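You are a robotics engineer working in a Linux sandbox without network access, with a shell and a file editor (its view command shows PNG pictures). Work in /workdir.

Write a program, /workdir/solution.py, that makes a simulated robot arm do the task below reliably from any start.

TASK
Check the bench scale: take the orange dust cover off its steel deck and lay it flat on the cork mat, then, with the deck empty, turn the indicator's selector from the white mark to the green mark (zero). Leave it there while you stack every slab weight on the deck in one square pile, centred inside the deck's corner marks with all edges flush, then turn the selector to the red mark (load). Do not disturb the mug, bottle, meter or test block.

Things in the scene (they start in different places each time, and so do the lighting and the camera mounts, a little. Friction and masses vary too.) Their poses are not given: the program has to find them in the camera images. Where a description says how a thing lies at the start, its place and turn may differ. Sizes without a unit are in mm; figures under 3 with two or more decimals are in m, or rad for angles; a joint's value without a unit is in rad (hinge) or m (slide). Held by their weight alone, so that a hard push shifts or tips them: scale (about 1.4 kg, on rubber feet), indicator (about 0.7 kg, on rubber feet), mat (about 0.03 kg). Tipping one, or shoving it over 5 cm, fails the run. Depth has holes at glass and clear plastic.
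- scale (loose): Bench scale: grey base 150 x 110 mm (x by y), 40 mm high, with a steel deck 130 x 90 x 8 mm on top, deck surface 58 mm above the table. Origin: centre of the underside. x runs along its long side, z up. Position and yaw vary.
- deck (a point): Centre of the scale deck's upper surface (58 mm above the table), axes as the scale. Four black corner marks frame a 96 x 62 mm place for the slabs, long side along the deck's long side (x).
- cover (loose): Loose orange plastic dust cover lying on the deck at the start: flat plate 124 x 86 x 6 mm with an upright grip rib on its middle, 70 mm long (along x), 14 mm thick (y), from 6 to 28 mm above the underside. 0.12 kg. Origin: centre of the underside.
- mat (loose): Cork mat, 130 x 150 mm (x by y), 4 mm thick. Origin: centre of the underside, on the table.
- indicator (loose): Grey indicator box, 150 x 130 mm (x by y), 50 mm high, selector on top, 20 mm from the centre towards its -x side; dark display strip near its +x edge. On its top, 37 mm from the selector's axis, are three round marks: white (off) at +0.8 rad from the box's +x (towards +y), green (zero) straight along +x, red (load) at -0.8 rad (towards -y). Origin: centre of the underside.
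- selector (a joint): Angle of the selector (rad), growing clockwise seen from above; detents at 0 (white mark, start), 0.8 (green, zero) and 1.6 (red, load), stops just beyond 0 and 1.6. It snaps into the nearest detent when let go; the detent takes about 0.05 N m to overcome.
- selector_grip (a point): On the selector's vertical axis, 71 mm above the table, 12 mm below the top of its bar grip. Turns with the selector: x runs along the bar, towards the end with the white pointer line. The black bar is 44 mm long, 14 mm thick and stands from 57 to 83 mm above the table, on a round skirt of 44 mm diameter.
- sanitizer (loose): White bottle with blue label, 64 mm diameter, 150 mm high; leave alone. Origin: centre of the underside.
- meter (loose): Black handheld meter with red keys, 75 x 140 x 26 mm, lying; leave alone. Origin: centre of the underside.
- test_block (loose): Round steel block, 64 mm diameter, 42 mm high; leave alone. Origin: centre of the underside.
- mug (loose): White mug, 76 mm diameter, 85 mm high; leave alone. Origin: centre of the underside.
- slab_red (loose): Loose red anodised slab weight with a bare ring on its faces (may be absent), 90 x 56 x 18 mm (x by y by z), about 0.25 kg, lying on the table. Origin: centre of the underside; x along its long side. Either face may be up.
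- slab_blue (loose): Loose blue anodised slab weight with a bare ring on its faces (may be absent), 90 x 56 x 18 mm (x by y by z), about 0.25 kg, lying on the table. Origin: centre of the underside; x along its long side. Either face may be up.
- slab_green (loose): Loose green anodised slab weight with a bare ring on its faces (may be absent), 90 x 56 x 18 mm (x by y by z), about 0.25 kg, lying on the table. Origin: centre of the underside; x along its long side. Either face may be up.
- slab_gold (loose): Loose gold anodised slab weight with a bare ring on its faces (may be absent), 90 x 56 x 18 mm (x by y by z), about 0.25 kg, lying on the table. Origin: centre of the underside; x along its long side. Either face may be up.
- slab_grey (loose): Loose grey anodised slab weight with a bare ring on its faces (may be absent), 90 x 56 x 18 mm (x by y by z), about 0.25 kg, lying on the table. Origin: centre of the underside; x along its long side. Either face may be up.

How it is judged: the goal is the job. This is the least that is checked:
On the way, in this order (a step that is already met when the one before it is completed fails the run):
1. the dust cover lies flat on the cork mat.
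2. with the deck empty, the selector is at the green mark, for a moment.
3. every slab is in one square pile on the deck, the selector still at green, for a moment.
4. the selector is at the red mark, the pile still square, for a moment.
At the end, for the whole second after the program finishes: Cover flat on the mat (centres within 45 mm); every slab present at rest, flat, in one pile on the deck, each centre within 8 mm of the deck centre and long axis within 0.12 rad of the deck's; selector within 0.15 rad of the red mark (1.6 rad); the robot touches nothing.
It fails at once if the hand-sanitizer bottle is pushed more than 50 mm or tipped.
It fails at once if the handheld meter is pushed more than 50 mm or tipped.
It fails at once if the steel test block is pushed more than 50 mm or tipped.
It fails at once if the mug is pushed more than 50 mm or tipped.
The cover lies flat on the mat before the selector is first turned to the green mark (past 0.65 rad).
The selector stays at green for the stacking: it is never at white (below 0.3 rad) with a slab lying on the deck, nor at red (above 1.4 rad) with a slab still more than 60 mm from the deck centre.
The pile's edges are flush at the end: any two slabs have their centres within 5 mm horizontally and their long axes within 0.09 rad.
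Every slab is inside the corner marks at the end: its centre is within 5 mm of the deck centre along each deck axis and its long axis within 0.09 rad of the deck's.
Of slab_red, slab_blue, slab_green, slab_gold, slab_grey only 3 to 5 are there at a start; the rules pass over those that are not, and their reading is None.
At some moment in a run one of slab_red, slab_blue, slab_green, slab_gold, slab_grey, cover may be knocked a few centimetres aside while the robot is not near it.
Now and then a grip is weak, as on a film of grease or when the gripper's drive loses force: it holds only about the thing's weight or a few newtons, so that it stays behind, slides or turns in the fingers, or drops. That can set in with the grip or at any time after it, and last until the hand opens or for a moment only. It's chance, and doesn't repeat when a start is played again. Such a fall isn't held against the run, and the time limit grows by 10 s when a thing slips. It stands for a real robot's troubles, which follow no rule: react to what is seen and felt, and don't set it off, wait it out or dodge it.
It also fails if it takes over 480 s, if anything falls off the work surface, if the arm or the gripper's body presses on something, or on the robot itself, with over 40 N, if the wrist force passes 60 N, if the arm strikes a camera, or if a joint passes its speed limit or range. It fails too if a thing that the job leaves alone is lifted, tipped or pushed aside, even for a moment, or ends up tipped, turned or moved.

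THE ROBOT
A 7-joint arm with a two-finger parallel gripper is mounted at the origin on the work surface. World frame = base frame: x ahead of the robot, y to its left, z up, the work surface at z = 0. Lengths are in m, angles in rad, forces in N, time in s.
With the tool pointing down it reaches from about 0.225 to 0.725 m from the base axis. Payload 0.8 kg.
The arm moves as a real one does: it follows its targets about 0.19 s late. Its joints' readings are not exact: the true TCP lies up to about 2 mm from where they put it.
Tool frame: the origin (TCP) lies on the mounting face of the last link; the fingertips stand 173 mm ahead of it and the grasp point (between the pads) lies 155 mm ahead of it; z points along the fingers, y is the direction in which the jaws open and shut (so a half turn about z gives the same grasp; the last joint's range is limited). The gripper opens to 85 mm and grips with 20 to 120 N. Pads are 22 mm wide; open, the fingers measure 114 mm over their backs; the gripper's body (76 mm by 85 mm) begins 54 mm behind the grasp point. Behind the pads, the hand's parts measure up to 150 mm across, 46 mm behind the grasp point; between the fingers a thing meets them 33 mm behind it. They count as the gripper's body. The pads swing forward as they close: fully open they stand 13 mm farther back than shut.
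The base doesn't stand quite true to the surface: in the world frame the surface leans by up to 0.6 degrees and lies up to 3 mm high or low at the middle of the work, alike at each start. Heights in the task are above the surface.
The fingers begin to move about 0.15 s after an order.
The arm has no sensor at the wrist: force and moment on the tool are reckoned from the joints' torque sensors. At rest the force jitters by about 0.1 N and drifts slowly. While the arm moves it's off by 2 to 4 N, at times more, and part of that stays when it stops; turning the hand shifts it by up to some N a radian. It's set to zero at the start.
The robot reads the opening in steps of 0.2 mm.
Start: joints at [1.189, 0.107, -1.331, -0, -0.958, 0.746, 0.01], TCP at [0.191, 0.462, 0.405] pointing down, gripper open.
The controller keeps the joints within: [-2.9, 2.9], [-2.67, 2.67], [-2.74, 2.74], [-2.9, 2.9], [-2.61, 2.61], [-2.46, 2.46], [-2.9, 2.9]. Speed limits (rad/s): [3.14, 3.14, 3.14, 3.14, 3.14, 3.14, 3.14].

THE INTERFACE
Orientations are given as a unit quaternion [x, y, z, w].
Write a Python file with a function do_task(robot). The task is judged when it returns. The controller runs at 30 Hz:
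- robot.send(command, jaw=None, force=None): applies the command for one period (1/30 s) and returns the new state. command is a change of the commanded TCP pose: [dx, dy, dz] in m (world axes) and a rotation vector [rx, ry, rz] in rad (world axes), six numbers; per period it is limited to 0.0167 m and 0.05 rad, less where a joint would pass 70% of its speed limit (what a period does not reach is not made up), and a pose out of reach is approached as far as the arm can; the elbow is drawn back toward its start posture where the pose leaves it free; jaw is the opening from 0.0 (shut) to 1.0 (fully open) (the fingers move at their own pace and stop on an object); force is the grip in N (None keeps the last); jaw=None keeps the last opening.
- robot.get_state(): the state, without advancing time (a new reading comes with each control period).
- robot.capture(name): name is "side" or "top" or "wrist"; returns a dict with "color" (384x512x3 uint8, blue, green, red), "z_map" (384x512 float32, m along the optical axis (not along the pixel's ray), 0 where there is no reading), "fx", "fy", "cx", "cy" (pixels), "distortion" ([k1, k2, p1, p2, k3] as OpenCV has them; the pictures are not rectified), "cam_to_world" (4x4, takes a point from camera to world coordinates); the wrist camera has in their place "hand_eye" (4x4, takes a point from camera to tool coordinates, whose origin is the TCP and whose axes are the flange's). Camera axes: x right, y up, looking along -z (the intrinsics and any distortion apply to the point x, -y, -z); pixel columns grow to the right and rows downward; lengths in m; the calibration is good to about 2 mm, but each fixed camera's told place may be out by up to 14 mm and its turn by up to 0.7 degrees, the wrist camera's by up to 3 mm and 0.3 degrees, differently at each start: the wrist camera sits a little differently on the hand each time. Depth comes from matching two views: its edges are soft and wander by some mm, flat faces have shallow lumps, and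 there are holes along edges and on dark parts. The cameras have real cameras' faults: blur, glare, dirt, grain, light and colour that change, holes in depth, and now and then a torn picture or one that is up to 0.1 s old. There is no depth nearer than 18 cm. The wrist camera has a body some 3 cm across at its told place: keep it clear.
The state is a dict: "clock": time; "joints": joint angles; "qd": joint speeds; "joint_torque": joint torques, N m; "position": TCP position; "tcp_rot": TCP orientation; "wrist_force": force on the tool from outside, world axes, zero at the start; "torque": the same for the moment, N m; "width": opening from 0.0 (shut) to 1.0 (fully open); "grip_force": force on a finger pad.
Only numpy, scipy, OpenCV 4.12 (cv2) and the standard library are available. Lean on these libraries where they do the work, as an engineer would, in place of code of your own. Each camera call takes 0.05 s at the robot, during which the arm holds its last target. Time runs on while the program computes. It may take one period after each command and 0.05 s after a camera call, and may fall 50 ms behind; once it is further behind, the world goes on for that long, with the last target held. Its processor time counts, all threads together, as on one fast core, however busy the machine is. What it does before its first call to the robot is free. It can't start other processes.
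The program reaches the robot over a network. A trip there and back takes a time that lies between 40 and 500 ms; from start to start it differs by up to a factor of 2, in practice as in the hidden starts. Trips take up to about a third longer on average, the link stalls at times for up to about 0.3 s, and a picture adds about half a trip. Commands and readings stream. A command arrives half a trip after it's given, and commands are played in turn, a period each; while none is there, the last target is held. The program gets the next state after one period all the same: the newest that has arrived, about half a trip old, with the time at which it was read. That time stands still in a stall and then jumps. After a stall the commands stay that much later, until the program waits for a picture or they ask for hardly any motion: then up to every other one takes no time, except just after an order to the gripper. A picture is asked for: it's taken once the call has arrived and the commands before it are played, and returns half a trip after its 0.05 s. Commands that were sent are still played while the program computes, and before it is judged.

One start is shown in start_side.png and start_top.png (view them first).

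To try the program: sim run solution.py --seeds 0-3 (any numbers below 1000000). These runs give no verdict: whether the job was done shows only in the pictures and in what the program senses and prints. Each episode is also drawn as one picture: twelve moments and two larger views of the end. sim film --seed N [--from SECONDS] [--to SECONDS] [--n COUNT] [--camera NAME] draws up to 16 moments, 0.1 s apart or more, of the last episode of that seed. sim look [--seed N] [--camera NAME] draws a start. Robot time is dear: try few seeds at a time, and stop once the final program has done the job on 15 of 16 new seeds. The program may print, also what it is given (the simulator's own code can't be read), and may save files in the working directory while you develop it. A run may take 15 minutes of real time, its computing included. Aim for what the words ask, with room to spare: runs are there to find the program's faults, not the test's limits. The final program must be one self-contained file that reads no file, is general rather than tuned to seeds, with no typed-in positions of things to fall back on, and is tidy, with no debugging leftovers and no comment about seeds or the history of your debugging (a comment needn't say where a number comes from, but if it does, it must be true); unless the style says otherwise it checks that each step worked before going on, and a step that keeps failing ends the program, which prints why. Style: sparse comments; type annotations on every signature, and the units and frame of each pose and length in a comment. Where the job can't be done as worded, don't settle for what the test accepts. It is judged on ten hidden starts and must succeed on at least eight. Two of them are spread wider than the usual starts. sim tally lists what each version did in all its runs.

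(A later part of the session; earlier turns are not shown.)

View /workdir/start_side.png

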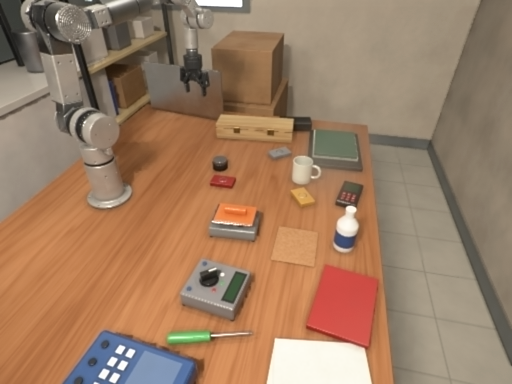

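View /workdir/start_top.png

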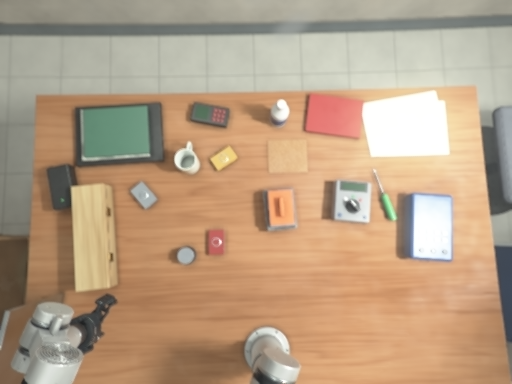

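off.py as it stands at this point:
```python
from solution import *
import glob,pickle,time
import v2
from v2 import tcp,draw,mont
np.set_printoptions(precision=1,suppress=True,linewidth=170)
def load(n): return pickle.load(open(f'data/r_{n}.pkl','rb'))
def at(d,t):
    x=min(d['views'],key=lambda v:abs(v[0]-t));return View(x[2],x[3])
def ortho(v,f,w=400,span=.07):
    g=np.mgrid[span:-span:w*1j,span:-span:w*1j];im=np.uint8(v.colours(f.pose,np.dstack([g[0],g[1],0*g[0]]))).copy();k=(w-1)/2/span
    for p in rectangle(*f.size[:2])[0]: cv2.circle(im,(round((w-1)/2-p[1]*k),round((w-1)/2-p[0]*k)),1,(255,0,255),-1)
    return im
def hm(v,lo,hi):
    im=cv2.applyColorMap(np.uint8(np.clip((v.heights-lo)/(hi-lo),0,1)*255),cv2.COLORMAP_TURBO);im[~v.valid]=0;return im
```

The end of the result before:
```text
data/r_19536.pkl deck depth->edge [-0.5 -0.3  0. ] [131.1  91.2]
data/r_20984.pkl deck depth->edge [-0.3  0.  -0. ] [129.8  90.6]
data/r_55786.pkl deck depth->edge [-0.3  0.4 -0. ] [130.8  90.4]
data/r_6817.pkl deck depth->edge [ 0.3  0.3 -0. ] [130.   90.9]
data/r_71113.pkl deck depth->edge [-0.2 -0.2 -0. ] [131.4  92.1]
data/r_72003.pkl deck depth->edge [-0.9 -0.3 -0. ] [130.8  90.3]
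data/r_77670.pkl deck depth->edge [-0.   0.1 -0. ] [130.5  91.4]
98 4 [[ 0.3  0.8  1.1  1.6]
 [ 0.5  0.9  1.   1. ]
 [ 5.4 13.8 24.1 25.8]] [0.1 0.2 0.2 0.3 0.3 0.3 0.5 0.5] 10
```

```bash
cd /workdir; sim run solution.py --seeds 300-315 > final.log; grep -v "printed:" final.log
```

```text
seed 300: ran (192.78 s, 4.59 s of it while the program computed)
  peaks (forces smoothed over 0.04 s; joint_speed as a share of its limit): {'wrist_N': 5.24, 'joint_speed': 0.43}
      33 s  cover is 234 mm from the mat's centre, moving it
      54 s  selector at 0.00 rad
      70 s  selector at 0.80 rad
      89 s  slab 1 is off by [-1.   0.5] mm and -0.010 rad
     109 s  slab 2 is off by [-1.1  0.5] mm and 0.004 rad
     129 s  slab 3 is off by [0.9 0.4] mm and 0.005 rad
     149 s  slab 4 is off by [-0.8  0.5] mm and -0.002 rad
     174 s  slab 4 is off by [-0.5  0.7] mm and -0.003 rad
     186 s  selector at 1.60 rad
     191 s  slab 4 is off by [-0.6  0.7] mm and -0.000 rad
    Done: cover on the mat, 4 slabs stacked, selector at red.
seed 301: ran (182.41 s, 4.38 s of it while the program computed)
  peaks (forces smoothed over 0.04 s; joint_speed as a share of its limit): {'wrist_N': 6.06, 'joint_speed': 0.42}
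      32 s  cover is 263 mm from the mat's centre, moving it
      53 s  selector at 0.00 rad
      66 s  selector at 0.80 rad
      84 s  slab 1 is off by [-0.3  0.3] mm and -0.015 rad
     101 s  slab 2 is off by [-0.5  0.2] mm and 0.016 rad
     118 s  slab 3 is off by [0.4 0.2] mm and 0.023 rad
     139 s  slab 4 is off by [-0.6  0.6] mm and -0.001 rad
     159 s  slab 5 is off by [0.7 0.4] mm and 0.005 rad
     164 s  slab 5 is off by [0.6 0.5] mm and 0.004 rad
     176 s  selector at 1.58 rad
     181 s  slab 5 is off by [0.6 0.5] mm and 0.008 rad
    Done: cover on the mat, 5 slabs stacked, selector at red.
seed 302: ran (179.89 s, 4.32 s of it while the program computed)
  peaks (forces smoothed over 0.04 s; joint_speed as a share of its limit): {'wrist_N': 6.08, 'joint_speed': 0.42}
      32 s  cover is 304 mm from the mat's centre, moving it
      53 s  selector at -0.02 rad
      68 s  selector at 0.80 rad
      84 s  slab 1 is off by [-0.4  0.5] mm and 0.007 rad
     102 s  slab 2 is off by [0.7 0.6] mm and 0.003 rad
     121 s  slab 3 is off by [-1.3  0.4] mm and 0.002 rad
     138 s  slab 4 is off by [-0.7  0.7] mm and -0.001 rad
     156 s  slab 5 is off by [-0.1  0.5] mm and 0.006 rad
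     162 s  slab 5 is off by [-0.2  0.2] mm and 0.002 rad
     173 s  selector at 1.60 rad
     178 s  slab 5 is off by [0.2 0.8] mm and 0.007 rad
    Done: cover on the mat, 5 slabs stacked, selector at red.
seed 303: ran (184.51 s, 4.94 s of it while the program computed)
  peaks (forces smoothed over 0.04 s; joint_speed as a share of its limit): {'wrist_N': 5.18, 'joint_speed': 0.43}
      31 s  cover is 225 mm from the mat's centre, moving it
      51 s  selector at 0.02 rad
      64 s  selector at 0.80 rad
      81 s  slab 1 is off by [-0.1  0.6] mm and -0.002 rad
      98 s  slab 2 is off by [0.6 0.5] mm and -0.004 rad
     106 s  grip missed or lost
     111 s  slab 2 is off by [0.6 0.5] mm and -0.004 rad
     128 s  slab 3 is off by [0.3 0.4] mm and 0.010 rad
     150 s  cover is 40 mm from the mat's centre, moving it
     167 s  slab 3 is off by [0.2 0.7] mm and 0.007 rad
     179 s  selector at 1.60 rad
     183 s  slab 3 is off by [0.2 0.7] mm and 0.004 rad
    Done: cover on the mat, 3 slabs stacked, selector at red.
seed 304: ran (169.75 s, 4.36 s of it while the program computed)
  peaks (forces smoothed over 0.04 s; joint_speed as a share of its limit): {'wrist_N': 8.92, 'joint_speed': 0.42}
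      33 s  cover is 200 mm from the mat's centre, moving it
      55 s  selector at 0.02 rad
      69 s  selector at 0.80 rad
      85 s  touched down early
      88 s  slab 1 is off by [1.3 0.3] mm and -0.003 rad
     107 s  slab 2 is off by [-1.2  0.5] mm and -0.007 rad
     127 s  slab 3 is off by [0.5 0.6] mm and -0.004 rad
     152 s  slab 3 is off by [0.4 0.7] mm and -0.002 rad
     163 s  selector at 1.62 rad
     168 s  slab 3 is off by [0.3 0.8] mm and 0.000 rad
    Done: cover on the mat, 3 slabs stacked, selector at red.
seed 305: ran (178.55 s, 4.38 s of it while the program computed)
  peaks (forces smoothed over 0.04 s; joint_speed as a share of its limit): {'wrist_N': 5.82, 'joint_speed': 0.43}
      32 s  cover is 318 mm from the mat's centre, moving it
      53 s  selector at 0.00 rad
      67 s  selector at 0.80 rad
      86 s  slab 1 is off by [-0.1  0.6] mm and -0.002 rad
     102 s  slab 2 is off by [0.3 0.7] mm and 0.001 rad
     120 s  slab 3 is off by [-1.5  0.7] mm and -0.001 rad
     138 s  slab 4 is off by [0.1 0.5] mm and -0.000 rad
     156 s  slab 5 is off by [-0.6  0.6] mm and 0.003 rad
     161 s  slab 5 is off by [-0.4  1. ] mm and 0.004 rad
     172 s  selector at 1.60 rad
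     177 s  slab 5 is off by [-0.4  0.9] mm and 0.006 rad
    Done: cover on the mat, 5 slabs stacked, selector at red.
seed 306: ran (184.66 s, 4.44 s of it while the program computed)
  peaks (forces smoothed over 0.04 s; joint_speed as a share of its limit): {'wrist_N': 5.89, 'joint_speed': 0.43}
      32 s  cover is 252 mm from the mat's centre, moving it
      54 s  selector at 0.00 rad
      67 s  selector at 0.80 rad
      86 s  slab 1 is off by [0.9 0.5] mm and 0.001 rad
     103 s  slab 2 is off by [0.1 0.6] mm and -0.012 rad
     122 s  slab 3 is off by [-0.4  0.6] mm and -0.001 rad
     142 s  slab 4 is off by [1.  0.8] mm and -0.006 rad
     166 s  slab 4 is off by [1.1 0.8] mm and -0.002 rad
     178 s  selector at 1.60 rad
     183 s  slab 4 is off by [1.1 0.7] mm and -0.003 rad
    Done: cover on the mat, 4 slabs stacked, selector at red.
seed 307: ran (188.64 s, 4.48 s of it while the program computed)
  peaks (forces smoothed over 0.04 s; joint_speed as a share of its limit): {'wrist_N': 5.83, 'joint_speed': 0.43}
      34 s  cover is 223 mm from the mat's centre, moving it
      56 s  selector at 0.00 rad
      72 s  selector at 0.80 rad
      90 s  slab 1 is off by [0.3 0.4] mm and 0.006 rad
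     107 s  slab 2 is off by [0.1 0.5] mm and 0.002 rad
     125 s  slab 3 is off by [0.6 0.7] mm and 0.003 rad
     144 s  slab 4 is off by [0.7 0.6] mm and -0.006 rad
     165 s  slab 5 is off by [0.9 0.7] mm and -0.004 rad
     170 s  slab 5 is off by [0.7 0.9] mm and -0.003 rad
     182 s  selector at 1.60 rad
     187 s  slab 5 is off by [0.7 0.9] mm and -0.003 rad
    Done: cover on the mat, 5 slabs stacked, selector at red.
seed 308: ran (188.62 s, 4.67 s of it while the program computed)
  peaks (forces smoothed over 0.04 s; joint_speed as a share of its limit): {'wrist_N': 5.84, 'joint_speed': 0.44}
      33 s  cover is 302 mm from the mat's centre, moving it
      55 s  selector at 0.00 rad
      71 s  selector at 0.80 rad
      93 s  slab 1 is off by [-0.8  0.5] mm and -0.000 rad
     109 s  slab 2 is off by [-0.2  0.4] mm and -0.006 rad
     127 s  slab 3 is off by [-0.5  0.4] mm and -0.001 rad
     145 s  slab 4 is off by [0.5 0.4] mm and -0.001 rad
     169 s  slab 4 is off by [0.4 0.8] mm and -0.003 rad
     182 s  selector at 1.58 rad
     187 s  slab 4 is off by [0.2 0.2] mm and 0.002 rad
    Done: cover on the mat, 4 slabs stacked, selector at red.
seed 309: ran (222.53 s, 4.92 s of it while the program computed)
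  peaks (forces smoothed over 0.04 s; joint_speed as a share of its limit): {'wrist_N': 5.06, 'joint_speed': 0.42}
      35 s  cover is 238 mm from the mat's centre, moving it
      42 s  grip missed or lost
      48 s  cover is 240 mm from the mat's centre, moving it
      70 s  selector at 0.00 rad
      86 s  selector at 0.78 rad
      96 s  grip missed or lost
     117 s  slab 1 is off by [0.7 0.5] mm and -0.008 rad
     135 s  slab 2 is off by [0.7 0.7] mm and -0.001 rad
     156 s  slab 3 is off by [-0.4  0.5] mm and -0.001 rad
     176 s  slab 4 is off by [0.6 0.5] mm and -0.001 rad
     198 s  slab 5 is off by [-1.4  0.5] mm and -0.005 rad
     204 s  slab 5 is off by [-1.5  0.4] mm and -0.001 rad
     216 s  selector at 1.62 rad
     221 s  slab 5 is off by [-1.5  0.7] mm and -0.001 rad
    Done: cover on the mat, 5 slabs stacked, selector at red.
seed 310: ran (163.74 s, 4.31 s of it while the program computed)
  peaks (forces smoothed over 0.04 s; joint_speed as a share of its limit): {'wrist_N': 5.83, 'joint_speed': 0.42}
      33 s  cover is 254 mm from the mat's centre, moving it
      54 s  selector at -0.02 rad
      69 s  selector at 0.80 rad
      87 s  slab 1 is off by [0.3 0.6] mm and -0.003 rad
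     104 s  slab 2 is off by [0.  0.6] mm and 0.003 rad
     122 s  slab 3 is off by [0.3 0.6] mm and -0.003 rad
     146 s  slab 3 is off by [0.3 0.6] mm and -0.000 rad
     157 s  selector at 1.60 rad
     162 s  slab 3 is off by [0.3 0.7] mm and 0.004 rad
    Done: cover on the mat, 3 slabs stacked, selector at red.
seed 311: ran (194.51 s, 4.42 s of it while the program computed)
  peaks (forces smoothed over 0.04 s; joint_speed as a share of its limit): {'wrist_N': 5.46, 'joint_speed': 0.43}
      34 s  cover is 257 mm from the mat's centre, moving it
      56 s  selector at 0.00 rad
      72 s  selector at 0.78 rad
      90 s  slab 1 is off by [0.1 0.7] mm and -0.002 rad
     110 s  slab 2 is off by [0.1 0.8] mm and -0.004 rad
     129 s  slab 3 is off by [1.1 0.4] mm and -0.014 rad
     148 s  slab 4 is off by [-0.4  0.7] mm and -0.008 rad
     170 s  slab 5 is off by [-1.1  0.8] mm and 0.003 rad
     175 s  slab 5 is off by [-1.1  0.8] mm and 0.001 rad
     187 s  selector at 1.60 rad
     193 s  slab 5 is off by [-1.   0.9] mm and 0.002 rad
    Done: cover on the mat, 5 slabs stacked, selector at red.
seed 312: ran (181.02 s, 4.54 s of it while the program computed)
  peaks (forces smoothed over 0.04 s; joint_speed as a share of its limit): {'wrist_N': 5.57, 'joint_speed': 0.42}
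      35 s  cover is 315 mm from the mat's centre, moving it
      59 s  selector at 0.02 rad
      74 s  selector at 0.82 rad
      96 s  slab 1 is off by [-1.3  0.7] mm and -0.000 rad
     116 s  slab 2 is off by [0.2 0.2] mm and 0.001 rad
     135 s  slab 3 is off by [-0.4  0.4] mm and 0.008 rad
     161 s  slab 3 is off by [-0.4  0.6] mm and 0.005 rad
     174 s  selector at 1.58 rad
     179 s  slab 3 is off by [-0.3  0.5] mm and 0.007 rad
    Done: cover on the mat, 3 slabs stacked, selector at red.
seed 313: ran (203.08 s, 4.46 s of it while the program computed)
  peaks (forces smoothed over 0.04 s; joint_speed as a share of its limit): {'wrist_N': 5.45, 'joint_speed': 0.42}
      32 s  cover is 358 mm from the mat's centre, moving it
      54 s  selector at 0.00 rad
      69 s  selector at 0.78 rad
      88 s  slab 1 is off by [-0.3  0.5] mm and 0.009 rad
     105 s  slab 2 is off by [0.  0.5] mm and -0.001 rad
     124 s  slab 3 is off by [-0.9  0.5] mm and -0.010 rad
     143 s  slab 4 is off by [-0.9  0.6] mm and 0.003 rad
     161 s  slab 5 is off by [0.4 0.3] mm and 0.007 rad
     166 s  cover is 47 mm from the mat's centre, moving it
     184 s  slab 5 is off by [0.2 0.5] mm and 0.013 rad
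     196 s  selector at 1.60 rad
     201 s  slab 5 is off by [0.3 0.5] mm and 0.012 rad
    Done: cover on the mat, 5 slabs stacked, selector at red.
seed 314: ran (198.94 s, 5.17 s of it while the program computed)
  peaks (forces smoothed over 0.04 s; joint_speed as a share of its limit): {'wrist_N': 5.97, 'joint_speed': 0.42}
      49 s  cover is 209 mm from the mat's centre, moving it
      71 s  selector at 0.00 rad
      88 s  selector at 0.80 rad
     110 s  slab 1 is off by [0.2 0.3] mm and -0.010 rad
     131 s  slab 2 is off by [-1.5  0.5] mm and -0.003 rad
     152 s  slab 3 is off by [0.2 0.3] mm and 0.007 rad
     179 s  slab 3 is off by [0.3 0.6] mm and 0.005 rad
     192 s  selector at 1.58 rad
     197 s  slab 3 is off by [0.3 0.4] mm and 0.006 rad
    Done: cover on the mat, 3 slabs stacked, selector at red.
seed 315: ran (175.61 s, 4.42 s of it while the program computed)
  peaks (forces smoothed over 0.04 s; joint_speed as a share of its limit): {'wrist_N': 5.66, 'joint_speed': 0.42}
      34 s  cover is 191 mm from the mat's centre, moving it
      56 s  selector at 0.00 rad
      71 s  selector at 0.80 rad
      89 s  slab 1 is off by [-0.3  0.3] mm and 0.016 rad
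     111 s  slab 2 is off by [0.8 0.6] mm and -0.007 rad
     131 s  slab 3 is off by [0.8 0.5] mm and -0.000 rad
     157 s  slab 3 is off by [0.7 0.5] mm and 0.005 rad
     169 s  selector at 1.60 rad
     174 s  slab 3 is off by [0.6 0.5] mm and 0.002 rad
    Done: cover on the mat, 3 slabs stacked, selector at red.
seed 300 drawn, picture: /workdir/pics/film_48_300.png
seed 301 drawn, picture: /workdir/pics/film_48_301.png
seed 302 drawn, picture: /workdir/pics/film_48_302.png
seed 303 drawn, picture: /workdir/pics/film_48_303.png
seed 304 drawn, picture: /workdir/pics/film_48_304.png
seed 305 drawn, picture: /workdir/pics/film_48_305.png
seed 306 drawn, picture: /workdir/pics/film_48_306.png
seed 307 drawn, picture: /workdir/pics/film_48_307.png
seed 308 drawn, picture: /workdir/pics/film_48_308.png
seed 309 drawn, picture: /workdir/pics/film_48_309.png
seed 310 drawn, picture: /workdir/pics/film_48_310.png
seed 311 drawn, picture: /workdir/pics/film_48_311.png
seed 312 drawn, picture: /workdir/pics/film_48_312.png
seed 313 drawn, picture: /workdir/pics/film_48_313.png
seed 314 drawn, picture: /workdir/pics/film_48_314.png
seed 315 drawn, picture: /workdir/pics/film_48_315.png
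16 run
```

```bash
cd /workdir; python3 - <<'E'
from off import *
a=[];b=[]
for s in range(300,316):
    im=cv2.imread(f'pics/film_48_{s}.png');a.append(cv2.putText(im[760:1060,650:1150].copy(),str(s),(5,20),0,.6,(0,0,0),2))
    b.append(cv2.putText(cv2.resize(np.hstack([im[55:215,70:240],im[505:665,970:1140]]),None,fx=1.47,fy=1.47,interpolation=cv2.INTER_CUBIC),str(s),(5,20),0,.6,(0,0,0),2))
mont(a,4);mont(b,4,'m1.png')
E
sim tally | tail -25; grep -n "seed\|pickle\|open(" solution.py
```

View /workdir/m.png

View /workdir/m1.png

```text
versions 1-3: 5 runs
version 4, dev.py: 3 runs, on seeds 2-4; peak wrist force 19 N, highest fall 0 mm, largest shift of a thing to be left alone 0 mm
version 5, dev2.py: 1 runs, on seeds 5; peak wrist force 6 N, highest fall 40 mm, largest shift of a thing to be left alone 0 mm
version 6, dev2.py: 1 runs, on seeds 6; peak wrist force 12 N, highest fall 7 mm, largest shift of a thing to be left alone 0 mm
version 7, dev2.py: 1 runs, on seeds 5; peak wrist force 5 N, highest fall 2 mm, largest shift of a thing to be left alone 0 mm
version 8, dev2.py: 1 runs, on seeds 5; peak wrist force 11 N, highest fall 0 mm, largest shift of a thing to be left alone 0 mm
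version 9, dev2.py: 1 runs, on seeds 5; peak wrist force 5 N, highest fall 0 mm, largest shift of a thing to be left alone 0 mm
version 10, dev2.py: 1 runs, on seeds 5; peak wrist force 5 N, highest fall 0 mm, largest shift of a thing to be left alone 0 mm
version 11, solution.py: 6 runs, on seeds 100-105; peak wrist force 10 N, highest fall 0 mm, largest shift of a thing to be left alone 0 mm
version 12, dev2.py: 2 runs, on seeds 100,103; peak wrist force 2 N, highest fall 0 mm, largest shift of a thing to be left alone 0 mm
version 13, solution.py: 9 runs, on seeds 100,200-207; peak wrist force 6 N, highest fall 0 mm, largest shift of a thing to be left alone 2 mm
version 14, dev.py: 1 runs, on seeds 200; peak wrist force 21 N, highest fall 0 mm, largest shift of a thing to be left alone 0 mm
version 15, solution.py as it stands: 16 runs, on seeds 300-315; peak wrist force 9 N, highest fall 0 mm, largest shift of a thing to be left alone 3 mm
```

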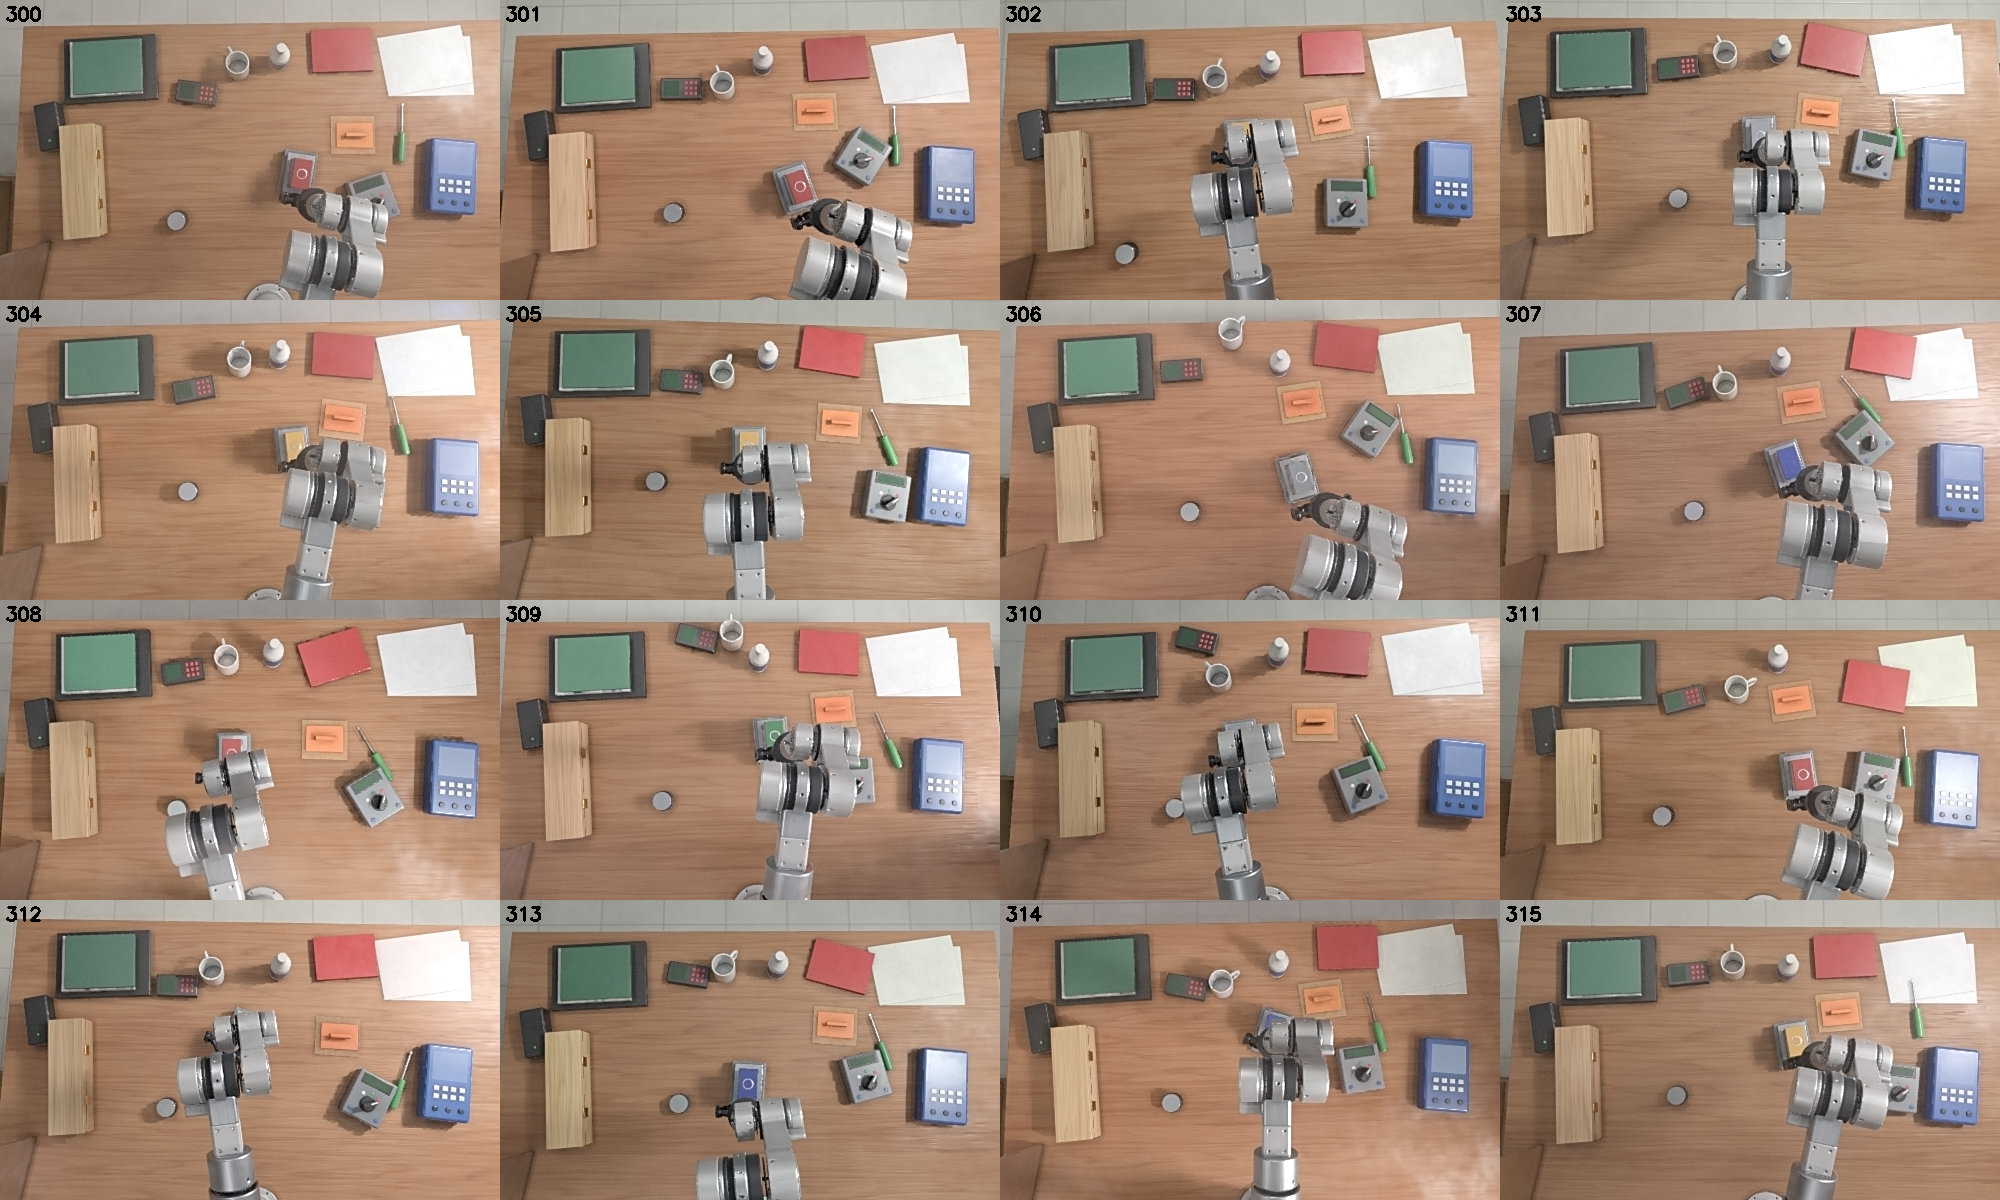

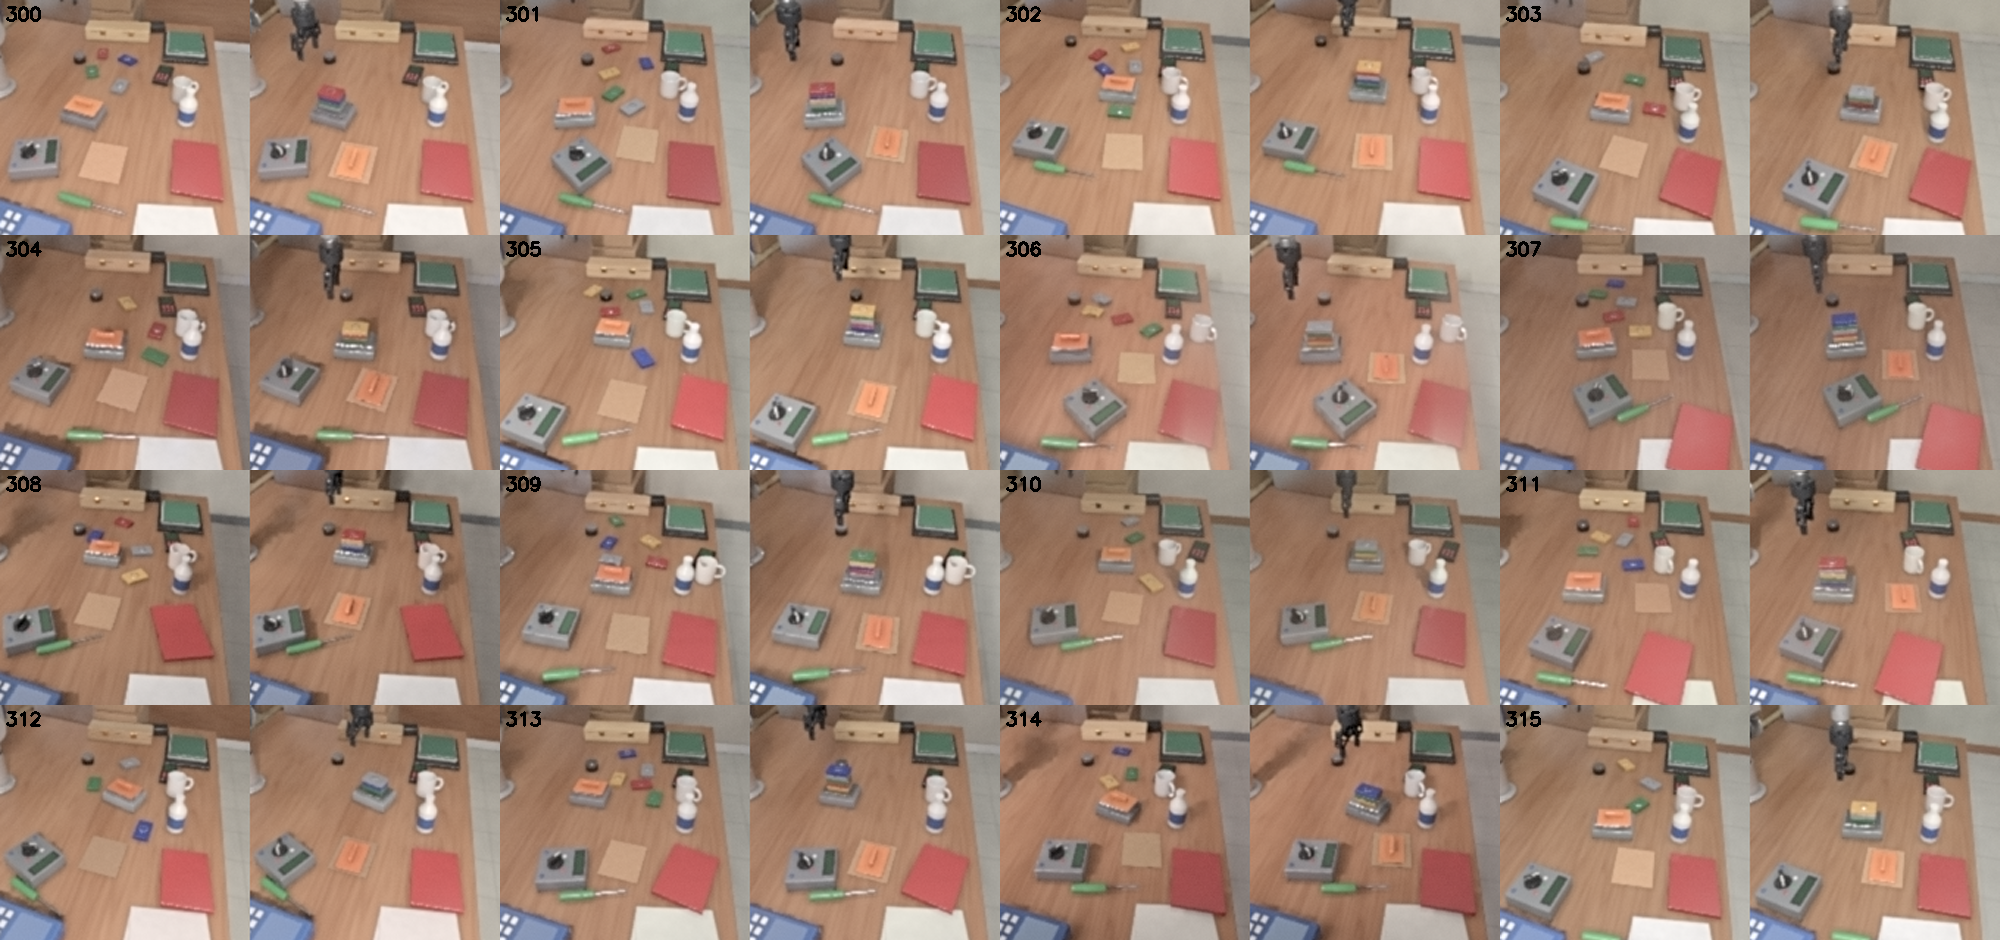

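```bash
cd /workdir; for s in $(seq 300 315); do sim film --seed $s --n 2 --camera side; done > f.log; python3 - <<'E'
from off import *
ims=[]
for l in open('f.log'):
    f=l.split()[-1];im=cv2.imread(f);h,w=im.shape[:2]
    print(f,im.shape)
    W=h*4//3;a,b=im[:,:W],im[:,W:2*W];d=np.uint8(np.clip(128+2.5*(b.astype(float)-a),0,255))
    d=cv2.resize(d[int(h*.25):int(h*.75),int(W*.3):int(W*.8)],(500,375),interpolation=cv2.INTER_CUBIC);ims.append(cv2.putText(d,f[-7:-4],(5,20),0,.6,(0,0,0),2))
mont(ims,4)
E
```

View /workdir/m.png

```text
/workdir/pics/part_2_300.png (450, 1200, 3)
/workdir/pics/part_3_301.png (450, 1200, 3)
/workdir/pics/part_4_302.png (450, 1200, 3)
/workdir/pics/part_5_303.png (450, 1200, 3)
/workdir/pics/part_6_304.png (450, 1200, 3)
/workdir/pics/part_7_305.png (450, 1200, 3)
/workdir/pics/part_8_306.png (450, 1200, 3)
/workdir/pics/part_9_307.png (450, 1200, 3)
/workdir/pics/part_10_308.png (450, 1200, 3)
/workdir/pics/part_11_309.png (450, 1200, 3)
/workdir/pics/part_12_310.png (450, 1200, 3)
/workdir/pics/part_13_311.png (450, 1200, 3)
/workdir/pics/part_14_312.png (450, 1200, 3)
/workdir/pics/part_15_313.png (450, 1200, 3)
/workdir/pics/part_16_314.png (450, 1200, 3)
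/workdir/pics/part_17_315.png (450, 1200, 3)
```

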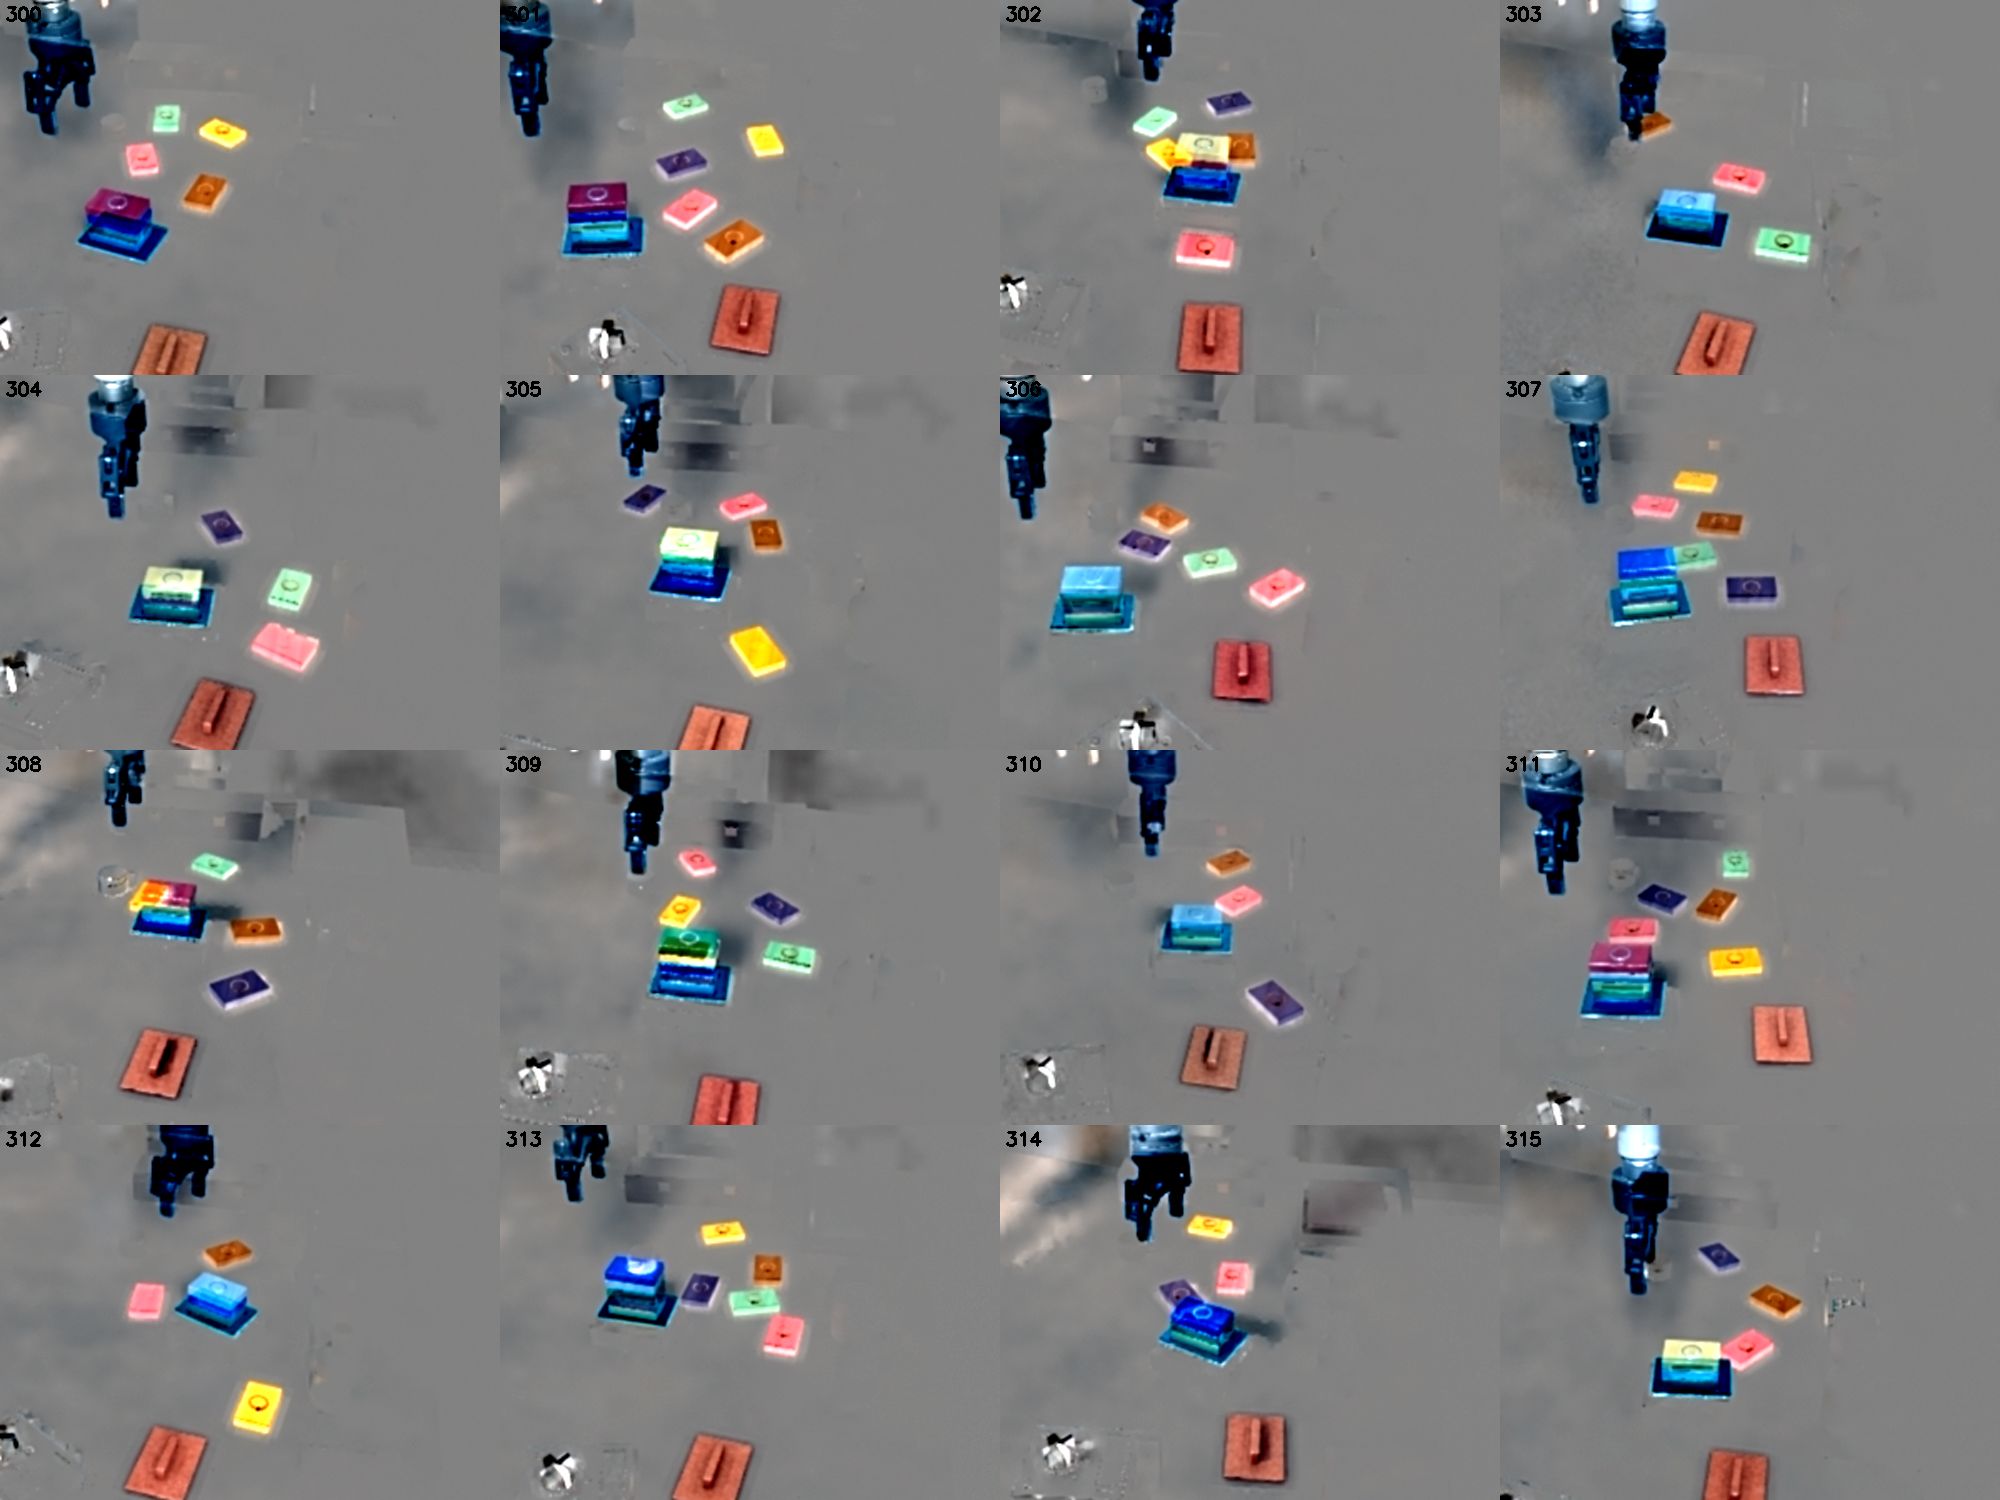

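```bash
cd /workdir; for s in 315 308; do for r in "0 20" "20 45" "45 70" "70 175"; do set -- $r; sim film --seed $s --n 2 --from $1 --to $2 --camera side; done; done > f.log; python3 - <<'E'
from off import *
ims=[]
for l in open('f.log'):
    f=l.split()[-1];im=cv2.imread(f);h,w=im.shape[:2]
    W=h*4//3;a,b=im[:,:W],im[:,W:2*W];d=np.uint8(np.clip(128+2.5*(b.astype(float)-a),0,255))
    ims.append(cv2.resize(d[int(h*.3):int(h*.65),int(W*.35):int(W*.7)],(500,375),interpolation=cv2.INTER_CUBIC))
mont(ims,4)
E
```

View /workdir/m.png

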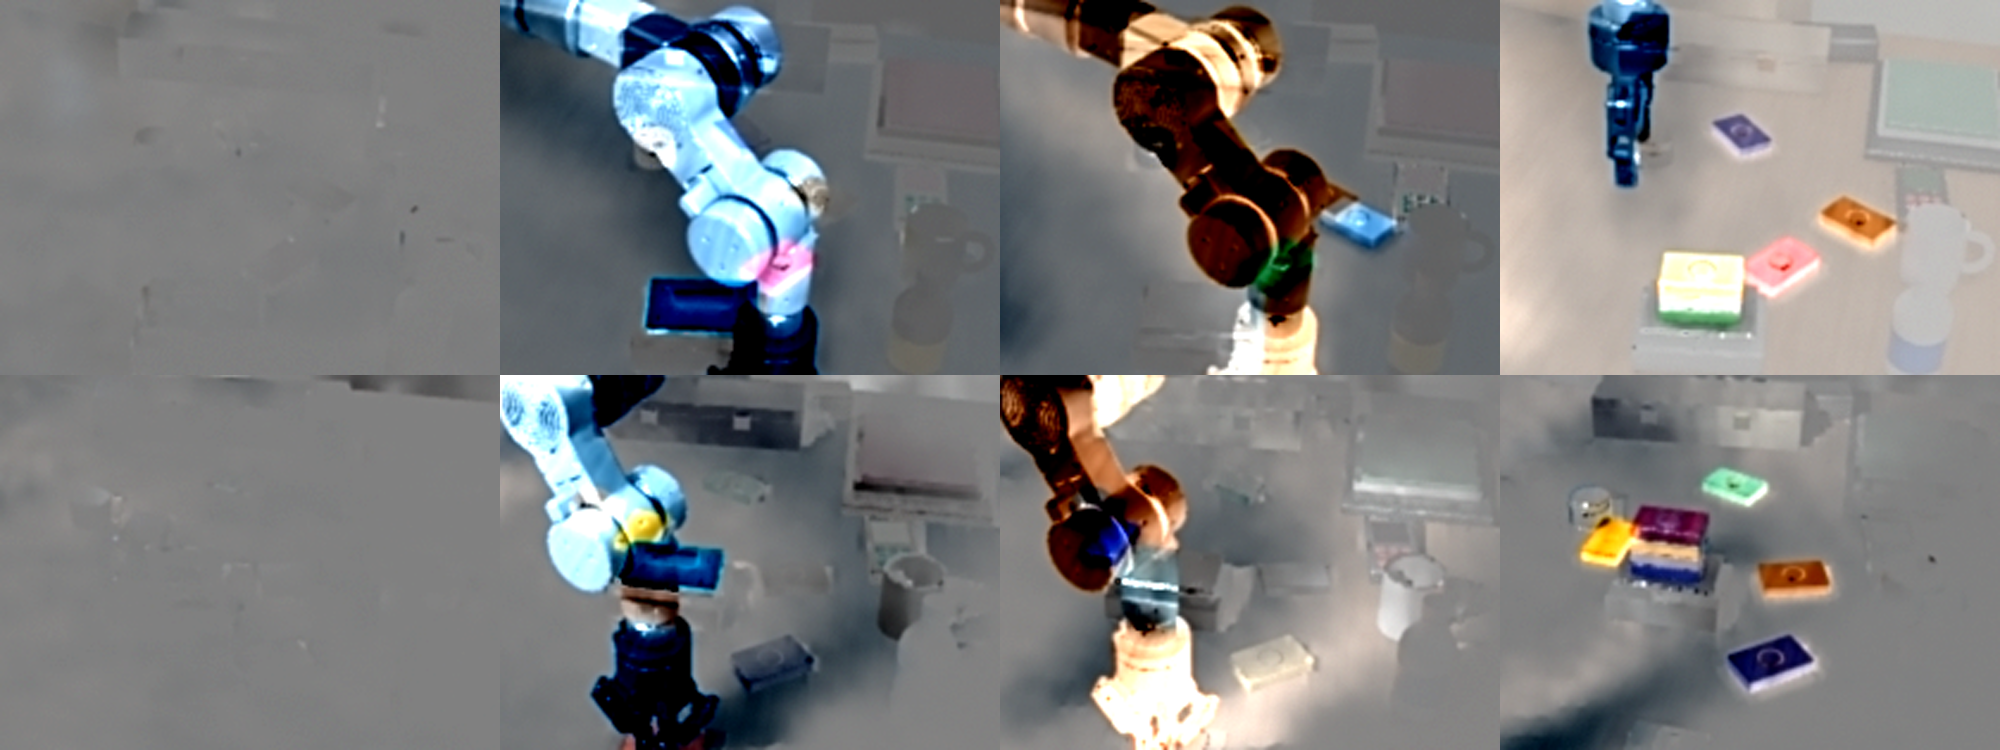

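```bash
cd /workdir; for t in 72 75 78 81 84 87 93 110; do sim film --seed 308 --n 2 --from 0 --to $t --camera side; done > f.log; python3 - <<'E'
from off import *
ims=[]
for l in open('f.log'):
    f=l.split()[-1];im=cv2.imread(f);h,w=im.shape[:2]
    W=h*4//3;a,b=im[:,:W],im[:,W:2*W];d=np.uint8(np.clip(128+2.5*(b.astype(float)-a),0,255))
    ims.append(cv2.resize(d[int(h*.35):int(h*.55),int(W*.35):int(W*.55)],(400,300),interpolation=cv2.INTER_CUBIC))
mont(ims,4)
E
cp $(sim film --seed 308 --n 12 --from 72 --to 88 --camera wrist | cut -d' ' -f2) m1.png
```

View /workdir/m.png

View /workdir/m1.png

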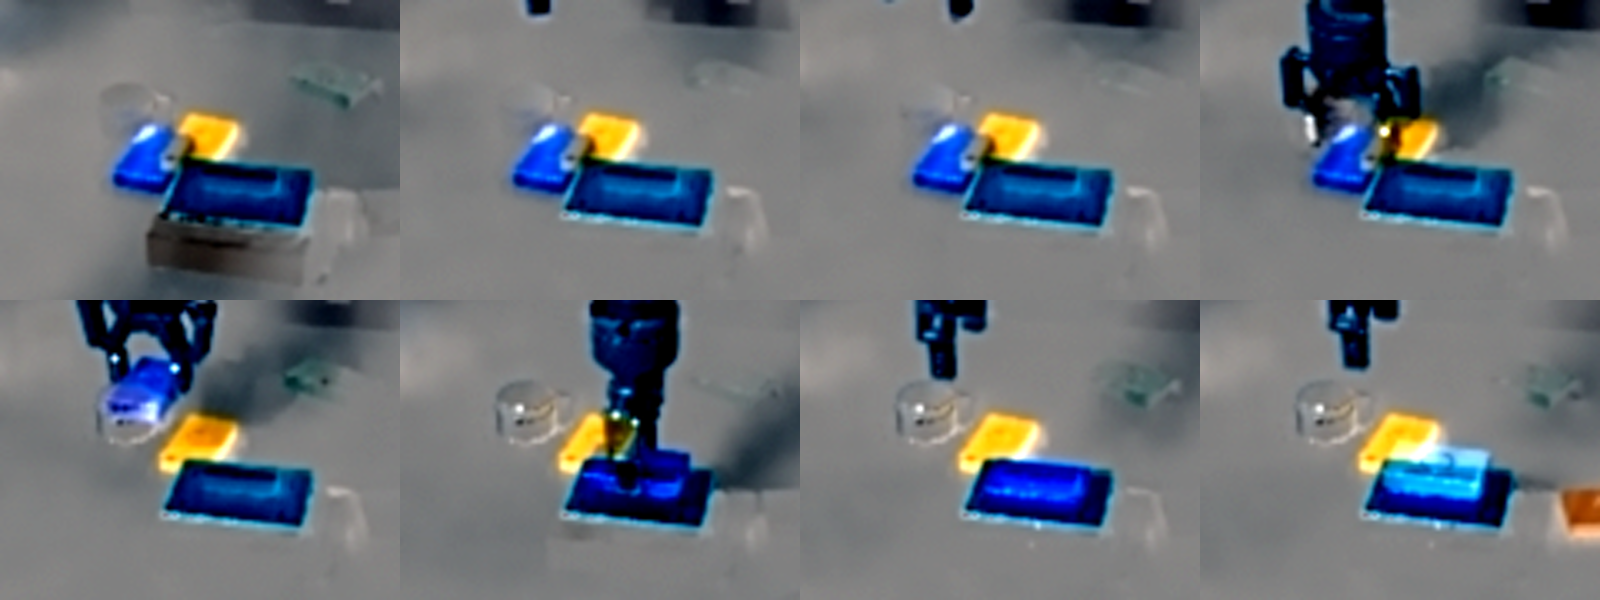

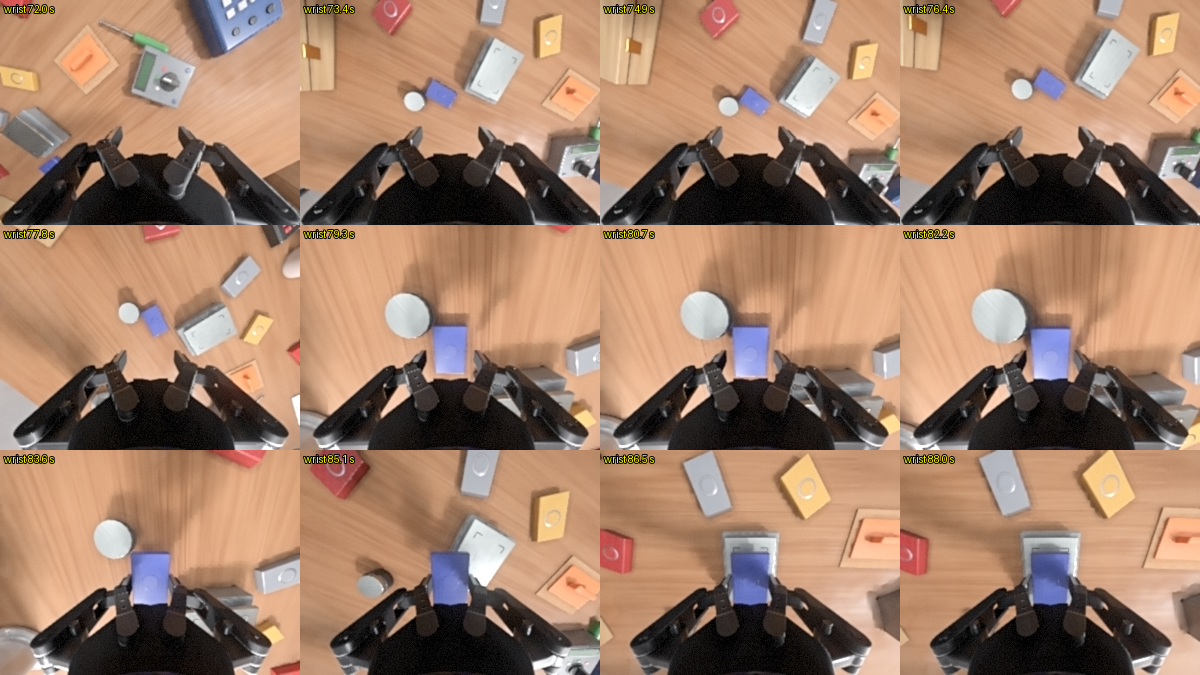

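```bash
cd /workdir; python3 - <<'E'
from off import *
for f,(x,y),(hw,hh),mm in(('pics/part_10_308.png',(115,130),(9,8),64/19),('pics/part_17_315.png',(345,165),(14,10),75/23)):
    im=cv2.cvtColor(cv2.imread(f),cv2.COLOR_BGR2GRAY).astype(np.float32);cx,cy=int(180+x*.6),int(112+y*.6)
    a=im[cy-hh:cy+hh,cx-hw:cx+hw];W=np.float32([[1,0,cx-hw],[0,1,cy-hh]])
    c,M=cv2.findTransformECC(a,im[:,600:].copy(),W.copy(),cv2.MOTION_TRANSLATION,(3,100,1e-6),None,1);print(f,c,(M-W)[:,2]*mm)
E
rm -rf dev.py dev2.py __pycache__; python3 -m py_compile solution.py && wc -l solution.py; sim tally | tail -1
```

```text
pics/part_10_308.png 0.9693164319403959 [-1.6 -0.1]
pics/part_17_315.png 0.988568681023099 [0.4 0. ]
1029 solution.py
version 15, solution.py as it stands: 16 runs, on seeds 300-315; peak wrist force 9 N, highest fall 0 mm, largest shift of a thing to be left alone 3 mm
```

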